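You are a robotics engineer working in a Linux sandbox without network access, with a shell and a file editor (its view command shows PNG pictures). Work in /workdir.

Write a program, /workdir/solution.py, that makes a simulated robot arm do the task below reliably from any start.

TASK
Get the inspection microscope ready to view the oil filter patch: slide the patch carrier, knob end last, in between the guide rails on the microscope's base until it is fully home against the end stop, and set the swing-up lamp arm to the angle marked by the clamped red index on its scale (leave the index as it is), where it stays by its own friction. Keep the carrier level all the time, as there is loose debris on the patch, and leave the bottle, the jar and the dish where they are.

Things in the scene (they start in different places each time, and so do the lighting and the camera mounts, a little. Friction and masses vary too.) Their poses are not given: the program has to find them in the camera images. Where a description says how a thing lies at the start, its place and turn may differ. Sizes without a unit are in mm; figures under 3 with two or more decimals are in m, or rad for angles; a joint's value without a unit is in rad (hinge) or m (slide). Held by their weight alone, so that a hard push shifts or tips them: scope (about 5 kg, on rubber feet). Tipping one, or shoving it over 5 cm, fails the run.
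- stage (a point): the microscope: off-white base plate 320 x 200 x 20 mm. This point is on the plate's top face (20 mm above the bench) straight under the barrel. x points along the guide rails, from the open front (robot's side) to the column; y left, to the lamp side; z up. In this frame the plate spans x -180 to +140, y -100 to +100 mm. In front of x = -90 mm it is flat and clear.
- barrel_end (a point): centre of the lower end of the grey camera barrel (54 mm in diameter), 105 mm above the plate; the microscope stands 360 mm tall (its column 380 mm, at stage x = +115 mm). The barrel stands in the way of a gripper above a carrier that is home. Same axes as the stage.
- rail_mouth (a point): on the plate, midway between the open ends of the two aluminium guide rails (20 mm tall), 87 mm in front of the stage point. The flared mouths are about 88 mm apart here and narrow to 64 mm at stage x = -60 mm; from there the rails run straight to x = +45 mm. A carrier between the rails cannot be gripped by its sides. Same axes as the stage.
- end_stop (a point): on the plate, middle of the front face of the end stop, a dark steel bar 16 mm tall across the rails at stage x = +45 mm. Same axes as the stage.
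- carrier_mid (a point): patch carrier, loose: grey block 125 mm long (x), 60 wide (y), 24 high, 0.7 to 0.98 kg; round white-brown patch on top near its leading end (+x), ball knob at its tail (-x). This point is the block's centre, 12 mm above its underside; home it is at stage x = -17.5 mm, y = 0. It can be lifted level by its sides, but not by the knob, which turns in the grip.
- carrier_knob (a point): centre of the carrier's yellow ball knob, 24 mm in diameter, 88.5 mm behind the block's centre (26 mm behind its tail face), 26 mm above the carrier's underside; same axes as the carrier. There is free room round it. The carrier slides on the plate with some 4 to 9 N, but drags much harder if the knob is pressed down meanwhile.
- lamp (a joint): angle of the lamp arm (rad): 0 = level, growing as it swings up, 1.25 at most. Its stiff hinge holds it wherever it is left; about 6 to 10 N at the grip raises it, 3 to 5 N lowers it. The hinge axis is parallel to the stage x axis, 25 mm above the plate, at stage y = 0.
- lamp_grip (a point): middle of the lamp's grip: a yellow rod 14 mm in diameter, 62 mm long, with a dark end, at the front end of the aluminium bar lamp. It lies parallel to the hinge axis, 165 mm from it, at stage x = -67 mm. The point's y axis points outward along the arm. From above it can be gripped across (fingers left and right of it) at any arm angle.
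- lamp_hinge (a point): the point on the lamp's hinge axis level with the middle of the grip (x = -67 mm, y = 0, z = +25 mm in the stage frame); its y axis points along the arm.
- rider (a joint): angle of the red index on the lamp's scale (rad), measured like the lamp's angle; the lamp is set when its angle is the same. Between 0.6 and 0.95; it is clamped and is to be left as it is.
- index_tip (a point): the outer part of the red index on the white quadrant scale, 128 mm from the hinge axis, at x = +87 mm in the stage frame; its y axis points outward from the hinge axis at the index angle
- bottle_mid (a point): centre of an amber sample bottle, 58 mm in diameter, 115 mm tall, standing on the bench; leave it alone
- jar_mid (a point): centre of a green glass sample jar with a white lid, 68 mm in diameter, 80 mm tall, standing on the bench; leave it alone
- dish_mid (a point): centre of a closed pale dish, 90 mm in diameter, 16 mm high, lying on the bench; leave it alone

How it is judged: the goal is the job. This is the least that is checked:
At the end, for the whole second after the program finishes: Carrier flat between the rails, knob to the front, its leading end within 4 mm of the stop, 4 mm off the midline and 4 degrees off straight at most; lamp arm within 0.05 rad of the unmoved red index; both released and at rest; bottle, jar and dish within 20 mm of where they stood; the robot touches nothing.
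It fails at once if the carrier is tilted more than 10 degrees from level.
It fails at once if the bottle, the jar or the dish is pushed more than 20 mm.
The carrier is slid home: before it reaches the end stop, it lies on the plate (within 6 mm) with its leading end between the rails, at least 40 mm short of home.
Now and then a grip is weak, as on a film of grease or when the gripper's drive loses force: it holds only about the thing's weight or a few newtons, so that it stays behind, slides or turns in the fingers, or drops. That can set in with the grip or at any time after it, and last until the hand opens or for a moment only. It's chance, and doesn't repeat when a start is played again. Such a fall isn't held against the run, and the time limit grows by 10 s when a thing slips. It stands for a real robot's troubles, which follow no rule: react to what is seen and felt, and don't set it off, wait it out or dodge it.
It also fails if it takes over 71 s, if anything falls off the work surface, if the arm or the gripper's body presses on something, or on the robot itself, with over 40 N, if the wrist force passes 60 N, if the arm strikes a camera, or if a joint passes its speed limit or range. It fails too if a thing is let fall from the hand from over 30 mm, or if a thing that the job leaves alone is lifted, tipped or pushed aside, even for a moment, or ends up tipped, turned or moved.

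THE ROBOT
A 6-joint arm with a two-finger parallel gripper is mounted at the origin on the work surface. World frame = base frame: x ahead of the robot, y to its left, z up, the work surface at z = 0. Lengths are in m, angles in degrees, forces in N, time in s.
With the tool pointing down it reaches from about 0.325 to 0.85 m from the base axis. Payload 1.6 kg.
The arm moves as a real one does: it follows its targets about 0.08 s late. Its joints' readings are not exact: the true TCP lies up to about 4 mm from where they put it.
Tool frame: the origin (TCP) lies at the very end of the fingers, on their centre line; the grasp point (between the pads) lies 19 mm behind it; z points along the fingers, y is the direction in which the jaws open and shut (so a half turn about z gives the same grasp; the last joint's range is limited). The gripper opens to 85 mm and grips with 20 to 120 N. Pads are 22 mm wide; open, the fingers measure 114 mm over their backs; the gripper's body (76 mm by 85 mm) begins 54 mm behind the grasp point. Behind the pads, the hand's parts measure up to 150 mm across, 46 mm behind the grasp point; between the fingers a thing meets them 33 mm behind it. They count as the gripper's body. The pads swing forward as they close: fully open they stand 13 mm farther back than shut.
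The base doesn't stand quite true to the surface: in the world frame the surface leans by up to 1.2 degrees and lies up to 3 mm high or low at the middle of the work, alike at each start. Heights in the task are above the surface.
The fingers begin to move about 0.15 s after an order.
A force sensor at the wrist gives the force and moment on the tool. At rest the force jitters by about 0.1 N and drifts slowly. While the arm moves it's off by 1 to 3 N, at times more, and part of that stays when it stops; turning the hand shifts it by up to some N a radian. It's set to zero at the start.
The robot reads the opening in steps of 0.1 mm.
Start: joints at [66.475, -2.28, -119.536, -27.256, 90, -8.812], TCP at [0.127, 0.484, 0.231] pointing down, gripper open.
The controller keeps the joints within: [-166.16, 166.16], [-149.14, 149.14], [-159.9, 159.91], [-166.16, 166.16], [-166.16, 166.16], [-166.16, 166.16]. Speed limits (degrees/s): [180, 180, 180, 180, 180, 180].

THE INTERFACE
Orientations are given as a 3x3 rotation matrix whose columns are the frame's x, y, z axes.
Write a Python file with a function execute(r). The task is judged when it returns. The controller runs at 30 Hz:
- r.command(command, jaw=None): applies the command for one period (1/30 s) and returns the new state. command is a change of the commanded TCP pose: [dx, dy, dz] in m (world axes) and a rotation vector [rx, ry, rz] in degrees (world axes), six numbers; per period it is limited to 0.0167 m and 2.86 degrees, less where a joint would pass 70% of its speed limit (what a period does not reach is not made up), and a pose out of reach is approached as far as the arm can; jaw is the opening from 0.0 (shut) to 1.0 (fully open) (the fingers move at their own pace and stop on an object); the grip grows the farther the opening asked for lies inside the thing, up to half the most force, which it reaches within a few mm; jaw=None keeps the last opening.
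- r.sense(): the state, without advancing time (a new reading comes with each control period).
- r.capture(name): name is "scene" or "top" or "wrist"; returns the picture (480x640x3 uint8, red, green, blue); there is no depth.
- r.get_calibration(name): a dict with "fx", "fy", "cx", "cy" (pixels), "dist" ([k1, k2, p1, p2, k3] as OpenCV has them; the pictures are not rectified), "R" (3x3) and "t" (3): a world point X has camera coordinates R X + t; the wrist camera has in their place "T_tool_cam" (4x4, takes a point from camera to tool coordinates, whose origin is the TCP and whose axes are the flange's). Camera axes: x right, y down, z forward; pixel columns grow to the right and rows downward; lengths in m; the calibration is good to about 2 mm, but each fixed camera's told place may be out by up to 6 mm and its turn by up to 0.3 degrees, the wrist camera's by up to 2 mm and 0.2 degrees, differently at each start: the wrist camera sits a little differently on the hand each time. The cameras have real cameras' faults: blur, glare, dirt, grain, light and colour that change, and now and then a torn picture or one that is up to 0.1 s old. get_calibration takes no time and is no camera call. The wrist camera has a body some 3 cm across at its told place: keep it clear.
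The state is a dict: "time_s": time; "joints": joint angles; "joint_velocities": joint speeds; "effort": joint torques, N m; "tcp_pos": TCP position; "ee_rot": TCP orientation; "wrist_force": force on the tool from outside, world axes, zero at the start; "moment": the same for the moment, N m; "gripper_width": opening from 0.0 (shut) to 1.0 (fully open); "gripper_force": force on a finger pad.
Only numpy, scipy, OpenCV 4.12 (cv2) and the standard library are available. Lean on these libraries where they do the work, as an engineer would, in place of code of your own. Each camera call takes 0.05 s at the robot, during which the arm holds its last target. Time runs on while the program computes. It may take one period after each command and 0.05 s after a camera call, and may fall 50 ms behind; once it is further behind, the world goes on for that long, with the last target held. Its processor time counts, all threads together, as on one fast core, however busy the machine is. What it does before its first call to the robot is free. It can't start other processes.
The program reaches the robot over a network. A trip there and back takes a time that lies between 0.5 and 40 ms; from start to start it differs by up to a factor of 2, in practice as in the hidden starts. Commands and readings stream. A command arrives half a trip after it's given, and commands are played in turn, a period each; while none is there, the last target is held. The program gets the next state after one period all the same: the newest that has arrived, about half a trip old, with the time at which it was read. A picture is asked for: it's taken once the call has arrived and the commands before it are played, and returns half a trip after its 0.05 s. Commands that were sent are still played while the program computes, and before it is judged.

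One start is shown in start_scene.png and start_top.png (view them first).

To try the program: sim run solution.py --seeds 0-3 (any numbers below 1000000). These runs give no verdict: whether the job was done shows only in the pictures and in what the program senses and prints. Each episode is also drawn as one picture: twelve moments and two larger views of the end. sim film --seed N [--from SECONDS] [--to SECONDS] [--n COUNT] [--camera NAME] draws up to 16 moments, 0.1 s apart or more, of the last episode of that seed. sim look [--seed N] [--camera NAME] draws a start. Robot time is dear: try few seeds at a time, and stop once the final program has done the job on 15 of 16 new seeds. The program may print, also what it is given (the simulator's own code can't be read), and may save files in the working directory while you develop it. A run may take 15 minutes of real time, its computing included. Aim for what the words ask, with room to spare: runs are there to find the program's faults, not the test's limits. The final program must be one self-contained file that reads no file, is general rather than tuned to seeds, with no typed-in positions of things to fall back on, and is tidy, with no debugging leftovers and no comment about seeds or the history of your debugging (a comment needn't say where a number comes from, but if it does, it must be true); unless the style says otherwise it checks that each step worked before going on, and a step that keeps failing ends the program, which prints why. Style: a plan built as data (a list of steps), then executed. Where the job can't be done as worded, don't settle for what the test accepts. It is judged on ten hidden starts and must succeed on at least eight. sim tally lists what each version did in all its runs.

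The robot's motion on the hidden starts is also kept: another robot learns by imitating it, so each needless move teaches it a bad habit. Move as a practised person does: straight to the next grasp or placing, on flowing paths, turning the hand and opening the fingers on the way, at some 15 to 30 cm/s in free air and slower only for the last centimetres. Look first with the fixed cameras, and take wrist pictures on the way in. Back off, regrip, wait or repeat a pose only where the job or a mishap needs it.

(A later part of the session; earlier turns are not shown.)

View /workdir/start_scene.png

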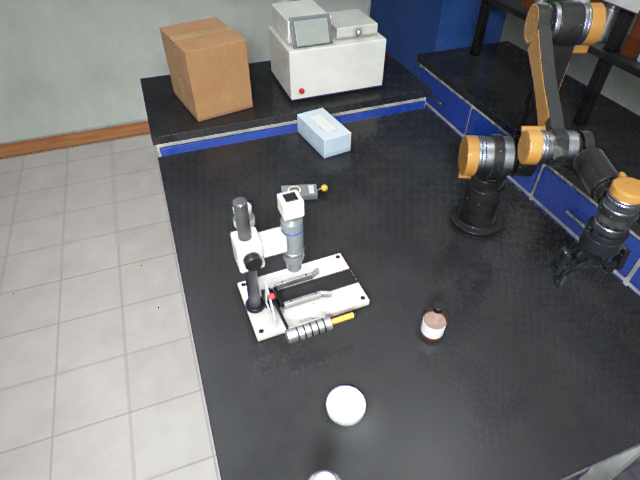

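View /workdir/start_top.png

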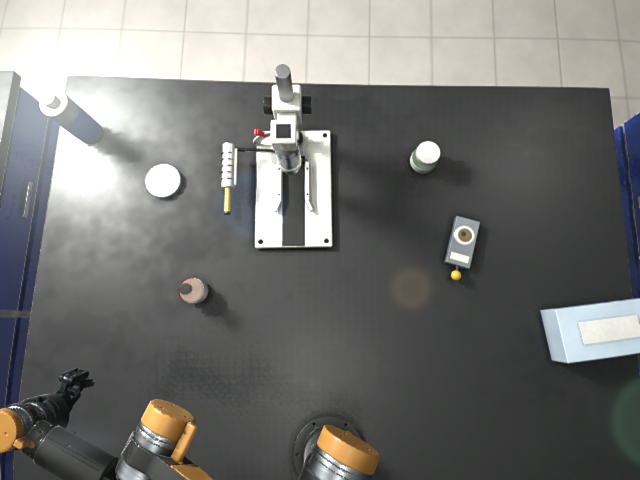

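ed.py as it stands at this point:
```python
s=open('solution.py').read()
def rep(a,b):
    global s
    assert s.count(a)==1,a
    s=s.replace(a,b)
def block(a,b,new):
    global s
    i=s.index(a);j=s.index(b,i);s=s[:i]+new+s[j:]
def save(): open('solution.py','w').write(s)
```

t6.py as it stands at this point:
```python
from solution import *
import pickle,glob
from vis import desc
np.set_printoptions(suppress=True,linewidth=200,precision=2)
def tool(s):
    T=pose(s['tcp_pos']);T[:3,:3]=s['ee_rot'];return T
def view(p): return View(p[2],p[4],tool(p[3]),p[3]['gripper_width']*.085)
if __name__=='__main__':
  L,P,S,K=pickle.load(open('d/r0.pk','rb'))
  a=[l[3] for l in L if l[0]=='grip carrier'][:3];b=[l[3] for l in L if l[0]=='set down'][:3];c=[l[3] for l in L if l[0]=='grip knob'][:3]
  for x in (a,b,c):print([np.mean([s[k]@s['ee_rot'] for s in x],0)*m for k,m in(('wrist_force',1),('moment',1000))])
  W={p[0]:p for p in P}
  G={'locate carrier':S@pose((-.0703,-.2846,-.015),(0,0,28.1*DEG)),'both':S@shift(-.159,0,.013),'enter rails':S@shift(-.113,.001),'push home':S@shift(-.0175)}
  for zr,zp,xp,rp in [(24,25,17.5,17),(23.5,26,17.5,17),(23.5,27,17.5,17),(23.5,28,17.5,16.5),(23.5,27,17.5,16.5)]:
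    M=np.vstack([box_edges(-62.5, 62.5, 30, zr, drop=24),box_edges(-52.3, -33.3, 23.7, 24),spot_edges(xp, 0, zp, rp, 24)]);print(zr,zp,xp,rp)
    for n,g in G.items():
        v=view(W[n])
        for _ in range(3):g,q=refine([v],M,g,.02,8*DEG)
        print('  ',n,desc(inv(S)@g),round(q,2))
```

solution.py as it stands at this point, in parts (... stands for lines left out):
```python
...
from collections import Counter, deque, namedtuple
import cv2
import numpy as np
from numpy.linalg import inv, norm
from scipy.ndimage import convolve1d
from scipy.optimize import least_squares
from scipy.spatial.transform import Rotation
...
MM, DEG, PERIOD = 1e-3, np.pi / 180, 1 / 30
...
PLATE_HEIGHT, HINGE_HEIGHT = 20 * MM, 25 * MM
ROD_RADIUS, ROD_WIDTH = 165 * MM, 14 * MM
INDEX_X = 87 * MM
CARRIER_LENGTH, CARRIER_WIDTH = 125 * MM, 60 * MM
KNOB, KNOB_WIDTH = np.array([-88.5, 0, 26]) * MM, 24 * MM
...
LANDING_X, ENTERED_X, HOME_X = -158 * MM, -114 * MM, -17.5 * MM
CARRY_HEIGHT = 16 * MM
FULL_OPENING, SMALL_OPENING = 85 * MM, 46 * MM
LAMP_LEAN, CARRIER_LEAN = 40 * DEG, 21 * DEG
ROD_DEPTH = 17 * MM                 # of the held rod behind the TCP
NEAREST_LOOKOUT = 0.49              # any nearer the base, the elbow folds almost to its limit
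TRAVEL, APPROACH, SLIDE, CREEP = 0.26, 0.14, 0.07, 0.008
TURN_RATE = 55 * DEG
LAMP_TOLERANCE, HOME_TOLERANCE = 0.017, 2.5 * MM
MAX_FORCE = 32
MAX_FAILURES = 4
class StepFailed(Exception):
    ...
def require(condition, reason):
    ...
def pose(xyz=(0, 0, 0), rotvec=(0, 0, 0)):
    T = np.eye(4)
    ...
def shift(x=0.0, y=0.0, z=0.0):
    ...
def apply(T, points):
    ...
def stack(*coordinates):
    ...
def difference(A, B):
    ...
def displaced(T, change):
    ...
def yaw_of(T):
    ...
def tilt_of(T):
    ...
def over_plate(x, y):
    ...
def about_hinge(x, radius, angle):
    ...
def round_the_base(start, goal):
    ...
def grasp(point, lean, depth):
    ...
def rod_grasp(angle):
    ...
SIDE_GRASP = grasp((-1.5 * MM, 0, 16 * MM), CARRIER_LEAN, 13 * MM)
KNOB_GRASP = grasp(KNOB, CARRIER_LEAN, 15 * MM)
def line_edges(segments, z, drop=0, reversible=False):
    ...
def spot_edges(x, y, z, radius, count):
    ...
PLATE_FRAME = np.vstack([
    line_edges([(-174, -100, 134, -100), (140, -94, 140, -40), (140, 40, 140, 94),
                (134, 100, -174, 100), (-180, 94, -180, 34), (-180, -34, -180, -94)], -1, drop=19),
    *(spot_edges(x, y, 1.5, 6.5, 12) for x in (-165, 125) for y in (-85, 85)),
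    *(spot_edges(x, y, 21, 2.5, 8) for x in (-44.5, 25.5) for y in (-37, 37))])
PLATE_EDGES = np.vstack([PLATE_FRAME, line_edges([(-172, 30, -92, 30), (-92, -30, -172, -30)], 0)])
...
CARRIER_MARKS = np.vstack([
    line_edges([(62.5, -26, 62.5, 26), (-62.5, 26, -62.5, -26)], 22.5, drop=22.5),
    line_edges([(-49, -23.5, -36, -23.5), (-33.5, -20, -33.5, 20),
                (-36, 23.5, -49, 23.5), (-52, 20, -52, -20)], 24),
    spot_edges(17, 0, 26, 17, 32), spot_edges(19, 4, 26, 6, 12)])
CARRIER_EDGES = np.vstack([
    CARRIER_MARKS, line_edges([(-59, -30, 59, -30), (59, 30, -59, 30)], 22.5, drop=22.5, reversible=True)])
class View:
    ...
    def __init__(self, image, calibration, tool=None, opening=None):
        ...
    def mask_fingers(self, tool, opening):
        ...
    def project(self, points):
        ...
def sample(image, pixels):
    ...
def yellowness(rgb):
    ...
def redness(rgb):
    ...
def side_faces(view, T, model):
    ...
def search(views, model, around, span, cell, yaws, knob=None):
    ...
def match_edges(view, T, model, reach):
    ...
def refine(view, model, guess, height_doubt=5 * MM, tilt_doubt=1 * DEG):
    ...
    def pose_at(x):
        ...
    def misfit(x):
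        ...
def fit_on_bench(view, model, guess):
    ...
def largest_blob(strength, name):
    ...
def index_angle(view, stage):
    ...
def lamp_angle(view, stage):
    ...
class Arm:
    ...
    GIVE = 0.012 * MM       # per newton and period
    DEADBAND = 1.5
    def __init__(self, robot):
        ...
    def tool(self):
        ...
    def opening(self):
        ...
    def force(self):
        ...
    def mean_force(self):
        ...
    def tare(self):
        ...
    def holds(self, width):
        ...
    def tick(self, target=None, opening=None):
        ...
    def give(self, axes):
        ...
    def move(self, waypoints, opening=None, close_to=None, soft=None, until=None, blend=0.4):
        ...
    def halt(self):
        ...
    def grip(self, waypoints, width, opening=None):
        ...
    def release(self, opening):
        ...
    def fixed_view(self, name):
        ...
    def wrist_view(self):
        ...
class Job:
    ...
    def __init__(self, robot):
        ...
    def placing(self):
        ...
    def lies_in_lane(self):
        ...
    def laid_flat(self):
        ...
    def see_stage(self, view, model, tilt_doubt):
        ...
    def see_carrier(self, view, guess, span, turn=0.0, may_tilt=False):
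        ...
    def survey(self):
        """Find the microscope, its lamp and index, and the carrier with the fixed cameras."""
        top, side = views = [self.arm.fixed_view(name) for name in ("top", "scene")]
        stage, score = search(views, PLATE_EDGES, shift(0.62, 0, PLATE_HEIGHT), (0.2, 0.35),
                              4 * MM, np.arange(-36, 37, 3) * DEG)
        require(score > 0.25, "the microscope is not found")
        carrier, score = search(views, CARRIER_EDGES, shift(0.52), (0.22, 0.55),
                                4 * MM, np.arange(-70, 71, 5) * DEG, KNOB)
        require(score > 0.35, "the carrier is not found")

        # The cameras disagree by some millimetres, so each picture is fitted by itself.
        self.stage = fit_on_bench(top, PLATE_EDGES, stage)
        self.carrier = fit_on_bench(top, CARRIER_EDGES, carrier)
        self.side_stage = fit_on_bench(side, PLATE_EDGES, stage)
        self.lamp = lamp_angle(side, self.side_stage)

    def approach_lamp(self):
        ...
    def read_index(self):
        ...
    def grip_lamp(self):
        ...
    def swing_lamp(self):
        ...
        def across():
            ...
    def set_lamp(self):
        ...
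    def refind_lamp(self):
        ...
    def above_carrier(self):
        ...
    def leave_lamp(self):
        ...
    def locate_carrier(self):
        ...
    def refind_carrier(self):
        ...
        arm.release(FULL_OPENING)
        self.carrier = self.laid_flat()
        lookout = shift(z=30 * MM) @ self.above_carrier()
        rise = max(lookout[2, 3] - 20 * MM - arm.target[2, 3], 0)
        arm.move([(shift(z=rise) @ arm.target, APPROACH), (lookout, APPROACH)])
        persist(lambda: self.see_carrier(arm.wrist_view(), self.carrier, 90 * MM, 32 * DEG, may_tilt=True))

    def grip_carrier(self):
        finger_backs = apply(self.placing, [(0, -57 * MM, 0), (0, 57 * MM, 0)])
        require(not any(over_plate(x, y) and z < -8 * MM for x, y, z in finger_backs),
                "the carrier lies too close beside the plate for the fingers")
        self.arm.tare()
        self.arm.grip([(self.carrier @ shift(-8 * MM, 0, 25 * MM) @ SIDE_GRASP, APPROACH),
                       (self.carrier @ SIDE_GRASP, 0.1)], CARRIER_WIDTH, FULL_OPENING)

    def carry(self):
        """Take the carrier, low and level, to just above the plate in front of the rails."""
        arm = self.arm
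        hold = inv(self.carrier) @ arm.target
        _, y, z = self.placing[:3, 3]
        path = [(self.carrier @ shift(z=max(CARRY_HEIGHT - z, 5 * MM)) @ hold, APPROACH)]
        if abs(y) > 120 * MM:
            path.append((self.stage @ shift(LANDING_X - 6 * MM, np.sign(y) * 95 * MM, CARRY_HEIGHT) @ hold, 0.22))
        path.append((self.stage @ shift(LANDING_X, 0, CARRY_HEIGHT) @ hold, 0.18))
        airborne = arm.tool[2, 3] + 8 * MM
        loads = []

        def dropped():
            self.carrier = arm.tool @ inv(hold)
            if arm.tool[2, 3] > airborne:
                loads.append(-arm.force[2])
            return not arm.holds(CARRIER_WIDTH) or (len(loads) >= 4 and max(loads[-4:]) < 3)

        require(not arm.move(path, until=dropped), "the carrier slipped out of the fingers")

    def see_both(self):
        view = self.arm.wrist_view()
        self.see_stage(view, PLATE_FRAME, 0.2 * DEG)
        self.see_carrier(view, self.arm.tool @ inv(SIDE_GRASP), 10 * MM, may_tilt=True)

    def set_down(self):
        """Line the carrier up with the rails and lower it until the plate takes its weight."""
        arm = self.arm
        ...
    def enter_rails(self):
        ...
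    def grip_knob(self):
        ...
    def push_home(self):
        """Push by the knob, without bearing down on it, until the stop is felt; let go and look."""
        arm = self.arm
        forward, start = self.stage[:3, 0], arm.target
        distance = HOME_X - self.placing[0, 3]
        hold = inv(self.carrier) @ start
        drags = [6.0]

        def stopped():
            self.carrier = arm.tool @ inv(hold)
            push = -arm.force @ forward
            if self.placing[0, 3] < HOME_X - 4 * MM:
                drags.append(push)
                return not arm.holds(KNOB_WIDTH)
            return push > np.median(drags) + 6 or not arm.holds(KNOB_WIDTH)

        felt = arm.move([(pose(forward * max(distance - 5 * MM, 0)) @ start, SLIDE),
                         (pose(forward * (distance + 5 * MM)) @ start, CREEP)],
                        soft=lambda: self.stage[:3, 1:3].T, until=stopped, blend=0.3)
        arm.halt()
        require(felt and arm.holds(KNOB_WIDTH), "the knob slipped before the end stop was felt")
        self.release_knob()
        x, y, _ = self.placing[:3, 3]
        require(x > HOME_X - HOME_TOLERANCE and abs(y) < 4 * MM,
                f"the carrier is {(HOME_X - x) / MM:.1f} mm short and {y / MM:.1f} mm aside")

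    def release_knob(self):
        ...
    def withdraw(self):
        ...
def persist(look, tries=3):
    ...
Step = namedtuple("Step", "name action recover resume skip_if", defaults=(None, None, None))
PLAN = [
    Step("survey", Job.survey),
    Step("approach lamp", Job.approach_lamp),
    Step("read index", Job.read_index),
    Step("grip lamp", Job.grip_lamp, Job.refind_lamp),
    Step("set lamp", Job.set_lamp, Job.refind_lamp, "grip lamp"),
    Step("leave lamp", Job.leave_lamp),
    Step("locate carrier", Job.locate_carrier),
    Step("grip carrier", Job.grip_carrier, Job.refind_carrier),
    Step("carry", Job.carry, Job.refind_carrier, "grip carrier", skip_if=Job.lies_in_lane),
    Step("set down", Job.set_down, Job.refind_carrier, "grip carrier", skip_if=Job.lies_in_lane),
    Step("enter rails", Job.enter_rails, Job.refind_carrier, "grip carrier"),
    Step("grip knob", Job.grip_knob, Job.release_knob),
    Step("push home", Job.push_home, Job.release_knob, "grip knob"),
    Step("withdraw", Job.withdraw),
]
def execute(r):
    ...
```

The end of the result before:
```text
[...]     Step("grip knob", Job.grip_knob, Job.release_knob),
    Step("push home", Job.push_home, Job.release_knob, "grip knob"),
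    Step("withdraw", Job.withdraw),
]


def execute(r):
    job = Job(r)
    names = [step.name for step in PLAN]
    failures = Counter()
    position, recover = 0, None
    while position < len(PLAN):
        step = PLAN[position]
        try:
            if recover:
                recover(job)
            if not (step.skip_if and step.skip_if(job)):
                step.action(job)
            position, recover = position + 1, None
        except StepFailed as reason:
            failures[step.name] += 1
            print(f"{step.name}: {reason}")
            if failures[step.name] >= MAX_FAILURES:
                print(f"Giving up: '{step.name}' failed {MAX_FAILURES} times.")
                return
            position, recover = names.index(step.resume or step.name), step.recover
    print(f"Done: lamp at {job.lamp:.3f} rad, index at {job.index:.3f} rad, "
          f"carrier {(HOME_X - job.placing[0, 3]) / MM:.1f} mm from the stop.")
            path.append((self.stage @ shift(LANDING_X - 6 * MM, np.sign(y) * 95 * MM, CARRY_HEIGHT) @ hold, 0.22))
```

```bash
cd /workdir; python3 - <<'E'
from ed import *
rep("the microscope, its lamp and index, and the carrier","the microscope, its lamp and the carrier")
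rep("""            path.append((self.stage @ shift(LANDING_X - 6 * MM, np.sign(y) * 95 * MM, CARRY_HEIGHT) @ hold, 0.22))
""","""            abreast = shift(LANDING_X - 6 * MM, np.sign(y) * 95 * MM, CARRY_HEIGHT)
            path.append((self.stage @ abreast @ hold, 0.22))
""")
rep("    def see_both(self):\n",'    def see_both(self):\n        """Find the plate and the held carrier in one picture, so that the camera\'s error cancels."""\n')
rep("    def grip_carrier(self):\n",'    def grip_carrier(self):\n        """Grip the carrier by its sides, at its balance point."""\n')
rep("        drags = [6.0]\n","        drags = [6.0]       # a usual sliding force, until some have been felt\n")
save()
E
sim run solution.py --seeds 100-105
```

```text
seed 100: ran (21.34 s, 0.31 s of it while the program computed)
  peaks (forces smoothed over 0.04 s; joint_speed as a share of its limit): {'wrist_N': 15.82, 'joint_speed': 0.27}
  printed:
    Done: lamp at 0.726 rad, index at 0.730 rad, carrier 0.4 mm from the stop.
seed 101: ran (20.3 s, 0.38 s of it while the program computed)
  peaks (forces smoothed over 0.04 s; joint_speed as a share of its limit): {'wrist_N': 16.27, 'joint_speed': 0.3}
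  printed:
    Done: lamp at 0.622 rad, index at 0.621 rad, carrier -0.3 mm from the stop.
seed 102: ran (21.47 s, 0.38 s of it while the program computed)
  peaks (forces smoothed over 0.04 s; joint_speed as a share of its limit): {'wrist_N': 18.51, 'joint_speed': 0.31}
  printed:
    Done: lamp at 0.802 rad, index at 0.811 rad, carrier -0.1 mm from the stop.
seed 103: ran (21.97 s, 0.38 s of it while the program computed)
  peaks (forces smoothed over 0.04 s; joint_speed as a share of its limit): {'wrist_N': 16.0, 'joint_speed': 0.33}
  printed:
    Done: lamp at 0.902 rad, index at 0.899 rad, carrier -0.4 mm from the stop.
seed 104: ran (21.77 s, 0.71 s of it while the program computed)
  peaks (forces smoothed over 0.04 s; joint_speed as a share of its limit): {'wrist_N': 16.22, 'joint_speed': 0.26}
  printed:
    Done: lamp at 0.834 rad, index at 0.838 rad, carrier -0.3 mm from the stop.
seed 105: ran (21.87 s, 0.25 s of it while the program computed)
  peaks (forces smoothed over 0.04 s; joint_speed as a share of its limit): {'wrist_N': 13.63, 'joint_speed': 0.28}
  printed:
    Done: lamp at 0.886 rad, index at 0.878 rad, carrier 0.8 mm from the stop.
seed 100 drawn, picture: /workdir/pics/film_39_100.png
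seed 101 drawn, picture: /workdir/pics/film_39_101.png
seed 102 drawn, picture: /workdir/pics/film_39_102.png
seed 103 drawn, picture: /workdir/pics/film_39_103.png
seed 104 drawn, picture: /workdir/pics/film_39_104.png
seed 105 drawn, picture: /workdir/pics/film_39_105.png
6 run
```

View /workdir/pics/film_39_101.png

```bash
cd /workdir; sim tally
```

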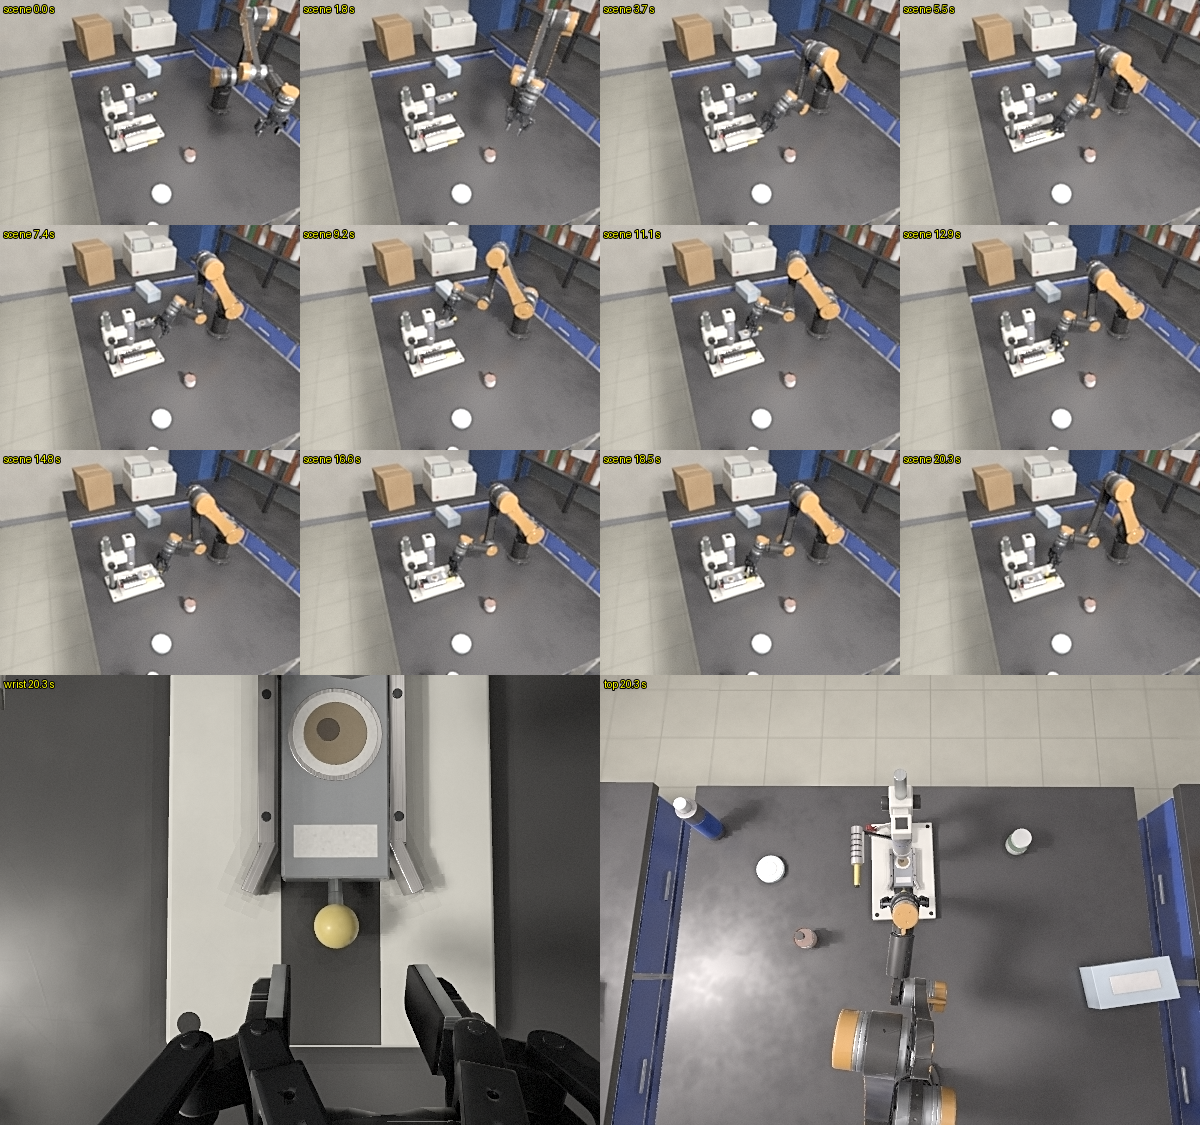

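```text
version 1, grab.py: 2 runs, on seeds 0-1; peak wrist force 0 N, highest fall 0 mm, largest shift of a thing to be left alone 0 mm
version 2, grab.py: 14 runs, on seeds 2-15; peak wrist force 0 N, highest fall 0 mm, largest shift of a thing to be left alone 0 mm
version 3, ex.py: 3 runs, on seeds 0-2; peak wrist force 2 N, highest fall 0 mm, largest shift of a thing to be left alone 0 mm
version 4, dev.py: 1 runs, on seeds 0; peak wrist force 15 N, highest fall 0 mm, largest shift of a thing to be left alone 1 mm
version 5, dev.py: 3 runs, on seeds 0-2; peak wrist force 18 N, highest fall 0 mm, largest shift of a thing to be left alone 1 mm
version 6, dev.py: 4 runs, on seeds 3-6; peak wrist force 19 N, highest fall 0 mm, largest shift of a thing to be left alone 1 mm
version 7, dev.py: 4 runs, on seeds 9-12; peak wrist force 19 N, highest fall 0 mm, largest shift of a thing to be left alone 1 mm
version 8, dev.py: 2 runs, on seeds 13-14; peak wrist force 15 N, highest fall 15 mm, largest shift of a thing to be left alone 1 mm
version 9, solution.py as it stands: 6 runs, on seeds 100-105; peak wrist force 18 N, highest fall 0 mm, largest shift of a thing to be left alone 2 mm
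```

```bash
cd /workdir; cat > t11.py <<'E'
from t6 import *
I=[]
for s in (3,6,9,10,11,12,13,14):
    L,P,S,K=pickle.load(open(f'd/r{s}.pk','rb'));Q=[p for p in P if p[1]=='scene'];a,b=[View(p[2],p[4]) for p in (Q[0],Q[-1])]
    A=fit_on_bench(a,PLATE_EDGES,S);A=refine(a,PLATE_FRAME,A,1e-4,1e-4)[0];B=refine(b,PLATE_FRAME,A,1e-4,1e-4)[0]
    print(s,desc(inv(A)@B))
    I.append(np.dstack([a.grey,b.grey,b.grey])[140:460,170:490])
cv2.imwrite('z.png',cv2.resize(np.vstack([np.hstack(I[:4]),np.hstack(I[4:])]).astype('u1'),None,fx=1.5,fy=1.5))
E
python3 t11.py
```

View /workdir/z.png

```text
3 [-0.   0.  -0.   0.1  0.  -0. ]
6 [-0.1  0.3 -0.   0.1  0.   0. ]
9 [ 0.2  0.2 -0.   0.  -0.  -0. ]
10 [-0.2 -0.5  0.   0.   0.   0. ]
11 [-0.1 -0.4  0.   0.2  0.   0. ]
12 [-0.5 -0.3 -0.   0.  -0.   0. ]
13 [-0.3 -0.1 -0.   0.   0.   0. ]
14 [ 0.4  0.4 -0.  -0.  -0.   0. ]
```

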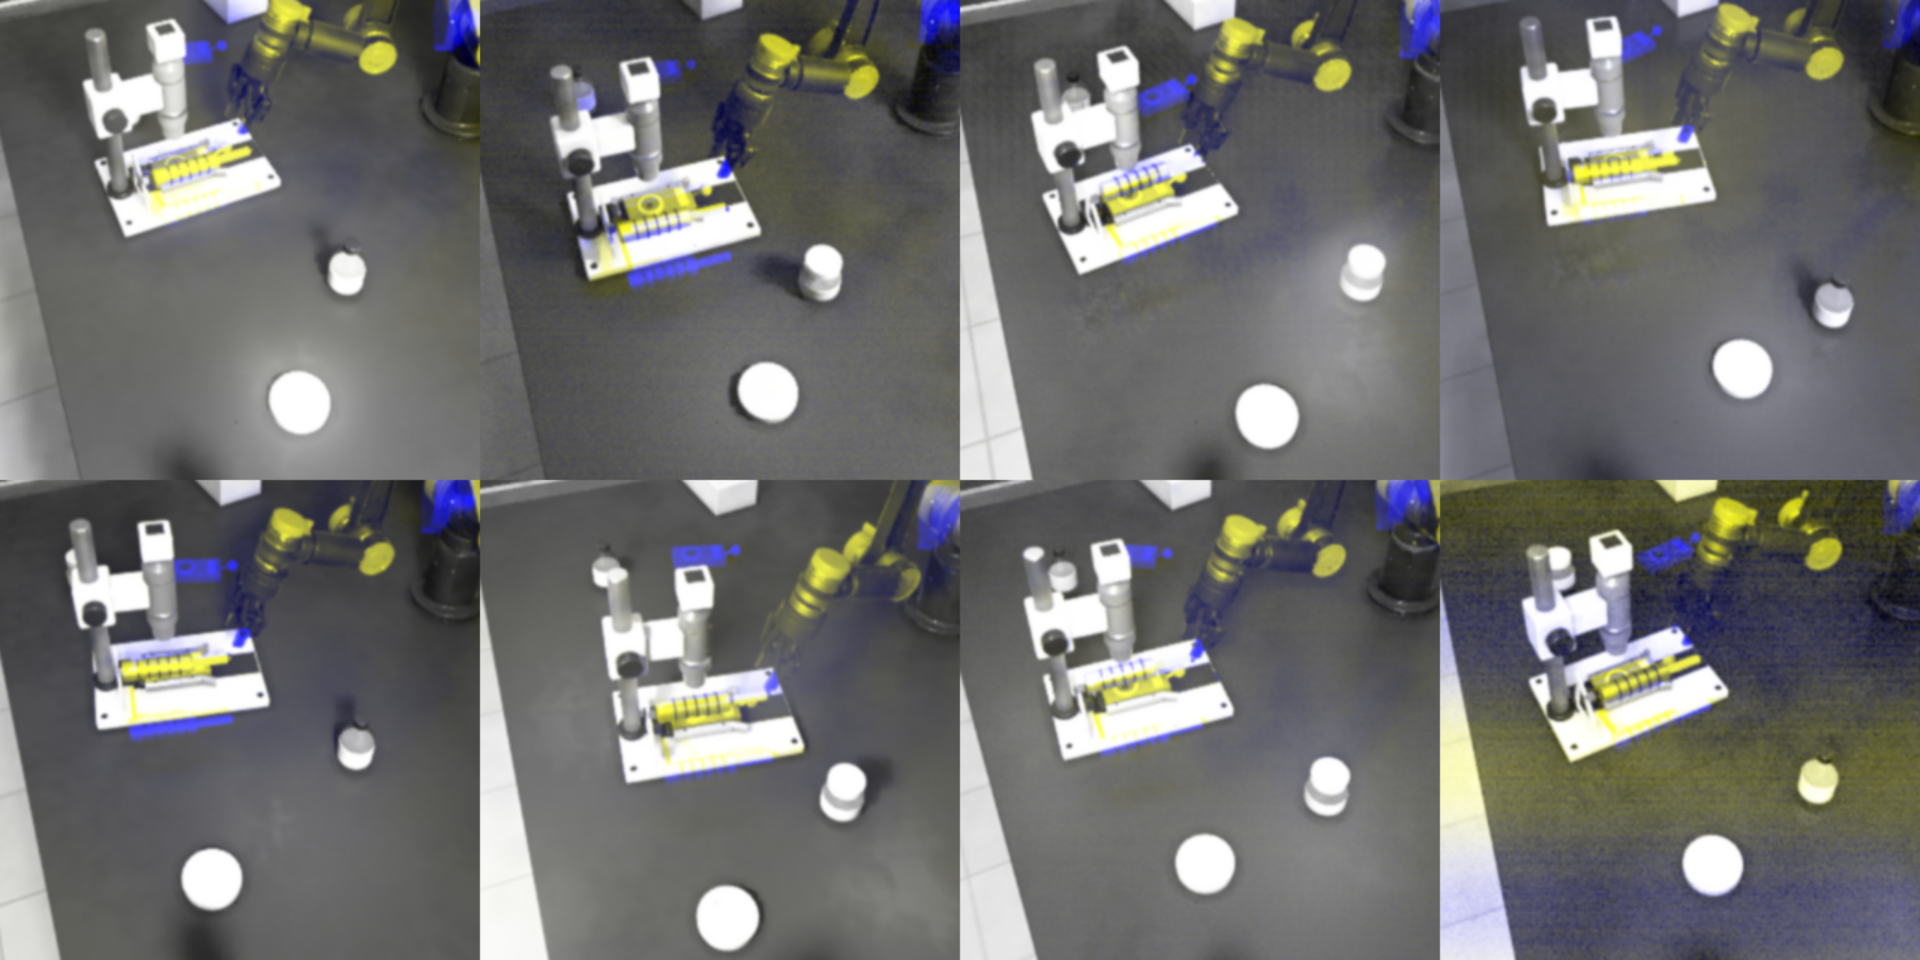

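```bash
cd /workdir; sim run solution.py --seeds 106-110 | grep -v drawn
```

```text
seed 106: ran (21.11 s, 0.28 s of it while the program computed)
  peaks (forces smoothed over 0.04 s; joint_speed as a share of its limit): {'wrist_N': 13.77, 'joint_speed': 0.28}
  printed:
    Done: lamp at 0.758 rad, index at 0.755 rad, carrier -0.6 mm from the stop.
seed 107: ran (20.84 s, 0.33 s of it while the program computed)
  peaks (forces smoothed over 0.04 s; joint_speed as a share of its limit): {'wrist_N': 16.26, 'joint_speed': 0.3}
  printed:
    Done: lamp at 0.794 rad, index at 0.777 rad, carrier -0.4 mm from the stop.
seed 108: ran (21.8 s, 0.34 s of it while the program computed)
  peaks (forces smoothed over 0.04 s; joint_speed as a share of its limit): {'wrist_N': 14.88, 'joint_speed': 0.27}
  printed:
    Done: lamp at 0.646 rad, index at 0.639 rad, carrier 0.3 mm from the stop.
seed 109: ran (22.08 s, 0.38 s of it while the program computed)
  peaks (forces smoothed over 0.04 s; joint_speed as a share of its limit): {'wrist_N': 16.35, 'joint_speed': 0.29}
  printed:
    Done: lamp at 0.826 rad, index at 0.830 rad, carrier 0.4 mm from the stop.
seed 110: ran (21.92 s, 0.53 s of it while the program computed)
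  peaks (forces smoothed over 0.04 s; joint_speed as a share of its limit): {'wrist_N': 17.73, 'joint_speed': 0.3}
  printed:
    Done: lamp at 0.758 rad, index at 0.762 rad, carrier -0.0 mm from the stop.
5 run
```

```bash
cd /workdir; sim run solution.py --seeds 111-115 | grep -v drawn; sim tally | tail -1; python3 - <<'E'
import cv2,glob,numpy as np
I=[]
for s in range(100,116):
    im=cv2.imread(glob.glob(f'pics/film_*_{s}.png')[0])[675:]
    I.append(cv2.putText(np.hstack([im[:330,230:440],im[50:380,770:1050]]).copy(),str(s),(5,20),0,.7,(0,0,255),2))
cv2.imwrite('z.png',np.vstack([np.hstack(I[i:i+4]) for i in range(0,16,4)]))
E
```

View /workdir/z.png

```text
seed 111: ran (23.03 s, 0.42 s of it while the program computed)
  peaks (forces smoothed over 0.04 s; joint_speed as a share of its limit): {'wrist_N': 17.98, 'joint_speed': 0.37}
  printed:
    push home: the knob slipped before the end stop was felt
    Done: lamp at 0.910 rad, index at 0.905 rad, carrier 0.2 mm from the stop.
seed 112: ran (22.3 s, 0.46 s of it while the program computed)
  peaks (forces smoothed over 0.04 s; joint_speed as a share of its limit): {'wrist_N': 13.4, 'joint_speed': 0.25}
  printed:
    Done: lamp at 0.682 rad, index at 0.676 rad, carrier 0.9 mm from the stop.
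seed 113: ran (20.37 s, 0.3 s of it while the program computed)
  peaks (forces smoothed over 0.04 s; joint_speed as a share of its limit): {'wrist_N': 14.32, 'joint_speed': 0.35}
  printed:
    Done: lamp at 0.938 rad, index at 0.943 rad, carrier -0.0 mm from the stop.
seed 114: ran (20.81 s, 0.51 s of it while the program computed)
  peaks (forces smoothed over 0.04 s; joint_speed as a share of its limit): {'wrist_N': 15.82, 'joint_speed': 0.31}
  printed:
    Done: lamp at 0.750 rad, index at 0.758 rad, carrier -0.9 mm from the stop.
seed 115: ran (22.42 s, 0.38 s of it while the program computed)
  peaks (forces smoothed over 0.04 s; joint_speed as a share of its limit): {'wrist_N': 15.56, 'joint_speed': 0.35}
  printed:
    Done: lamp at 0.918 rad, index at 0.911 rad, carrier 0.1 mm from the stop.
5 run
version 9, solution.py as it stands: 16 runs, on seeds 100-115; peak wrist force 18 N, highest fall 0 mm, largest shift of a thing to be left alone 2 mm
```

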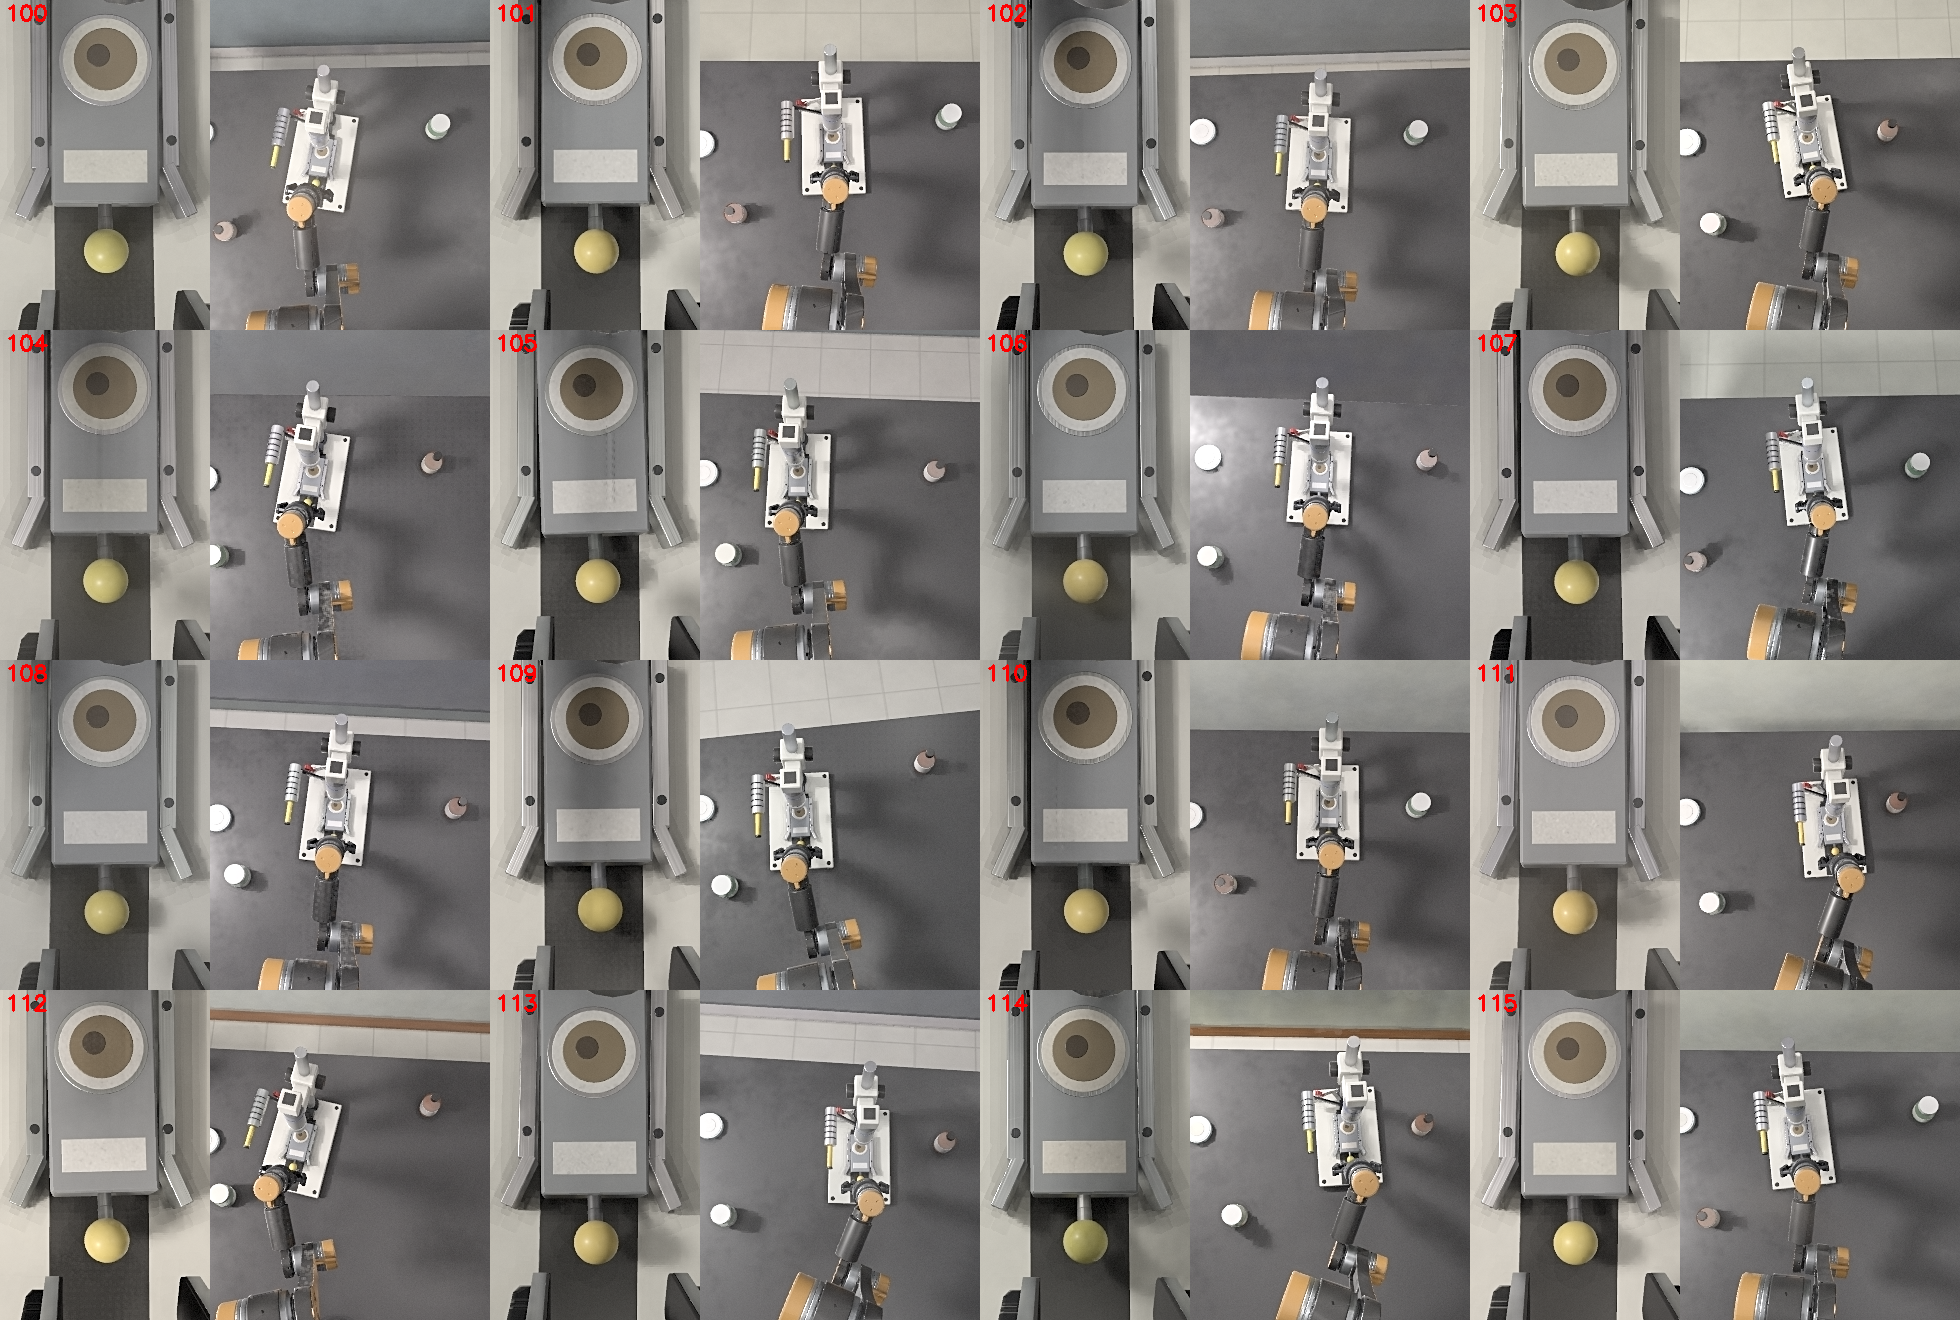

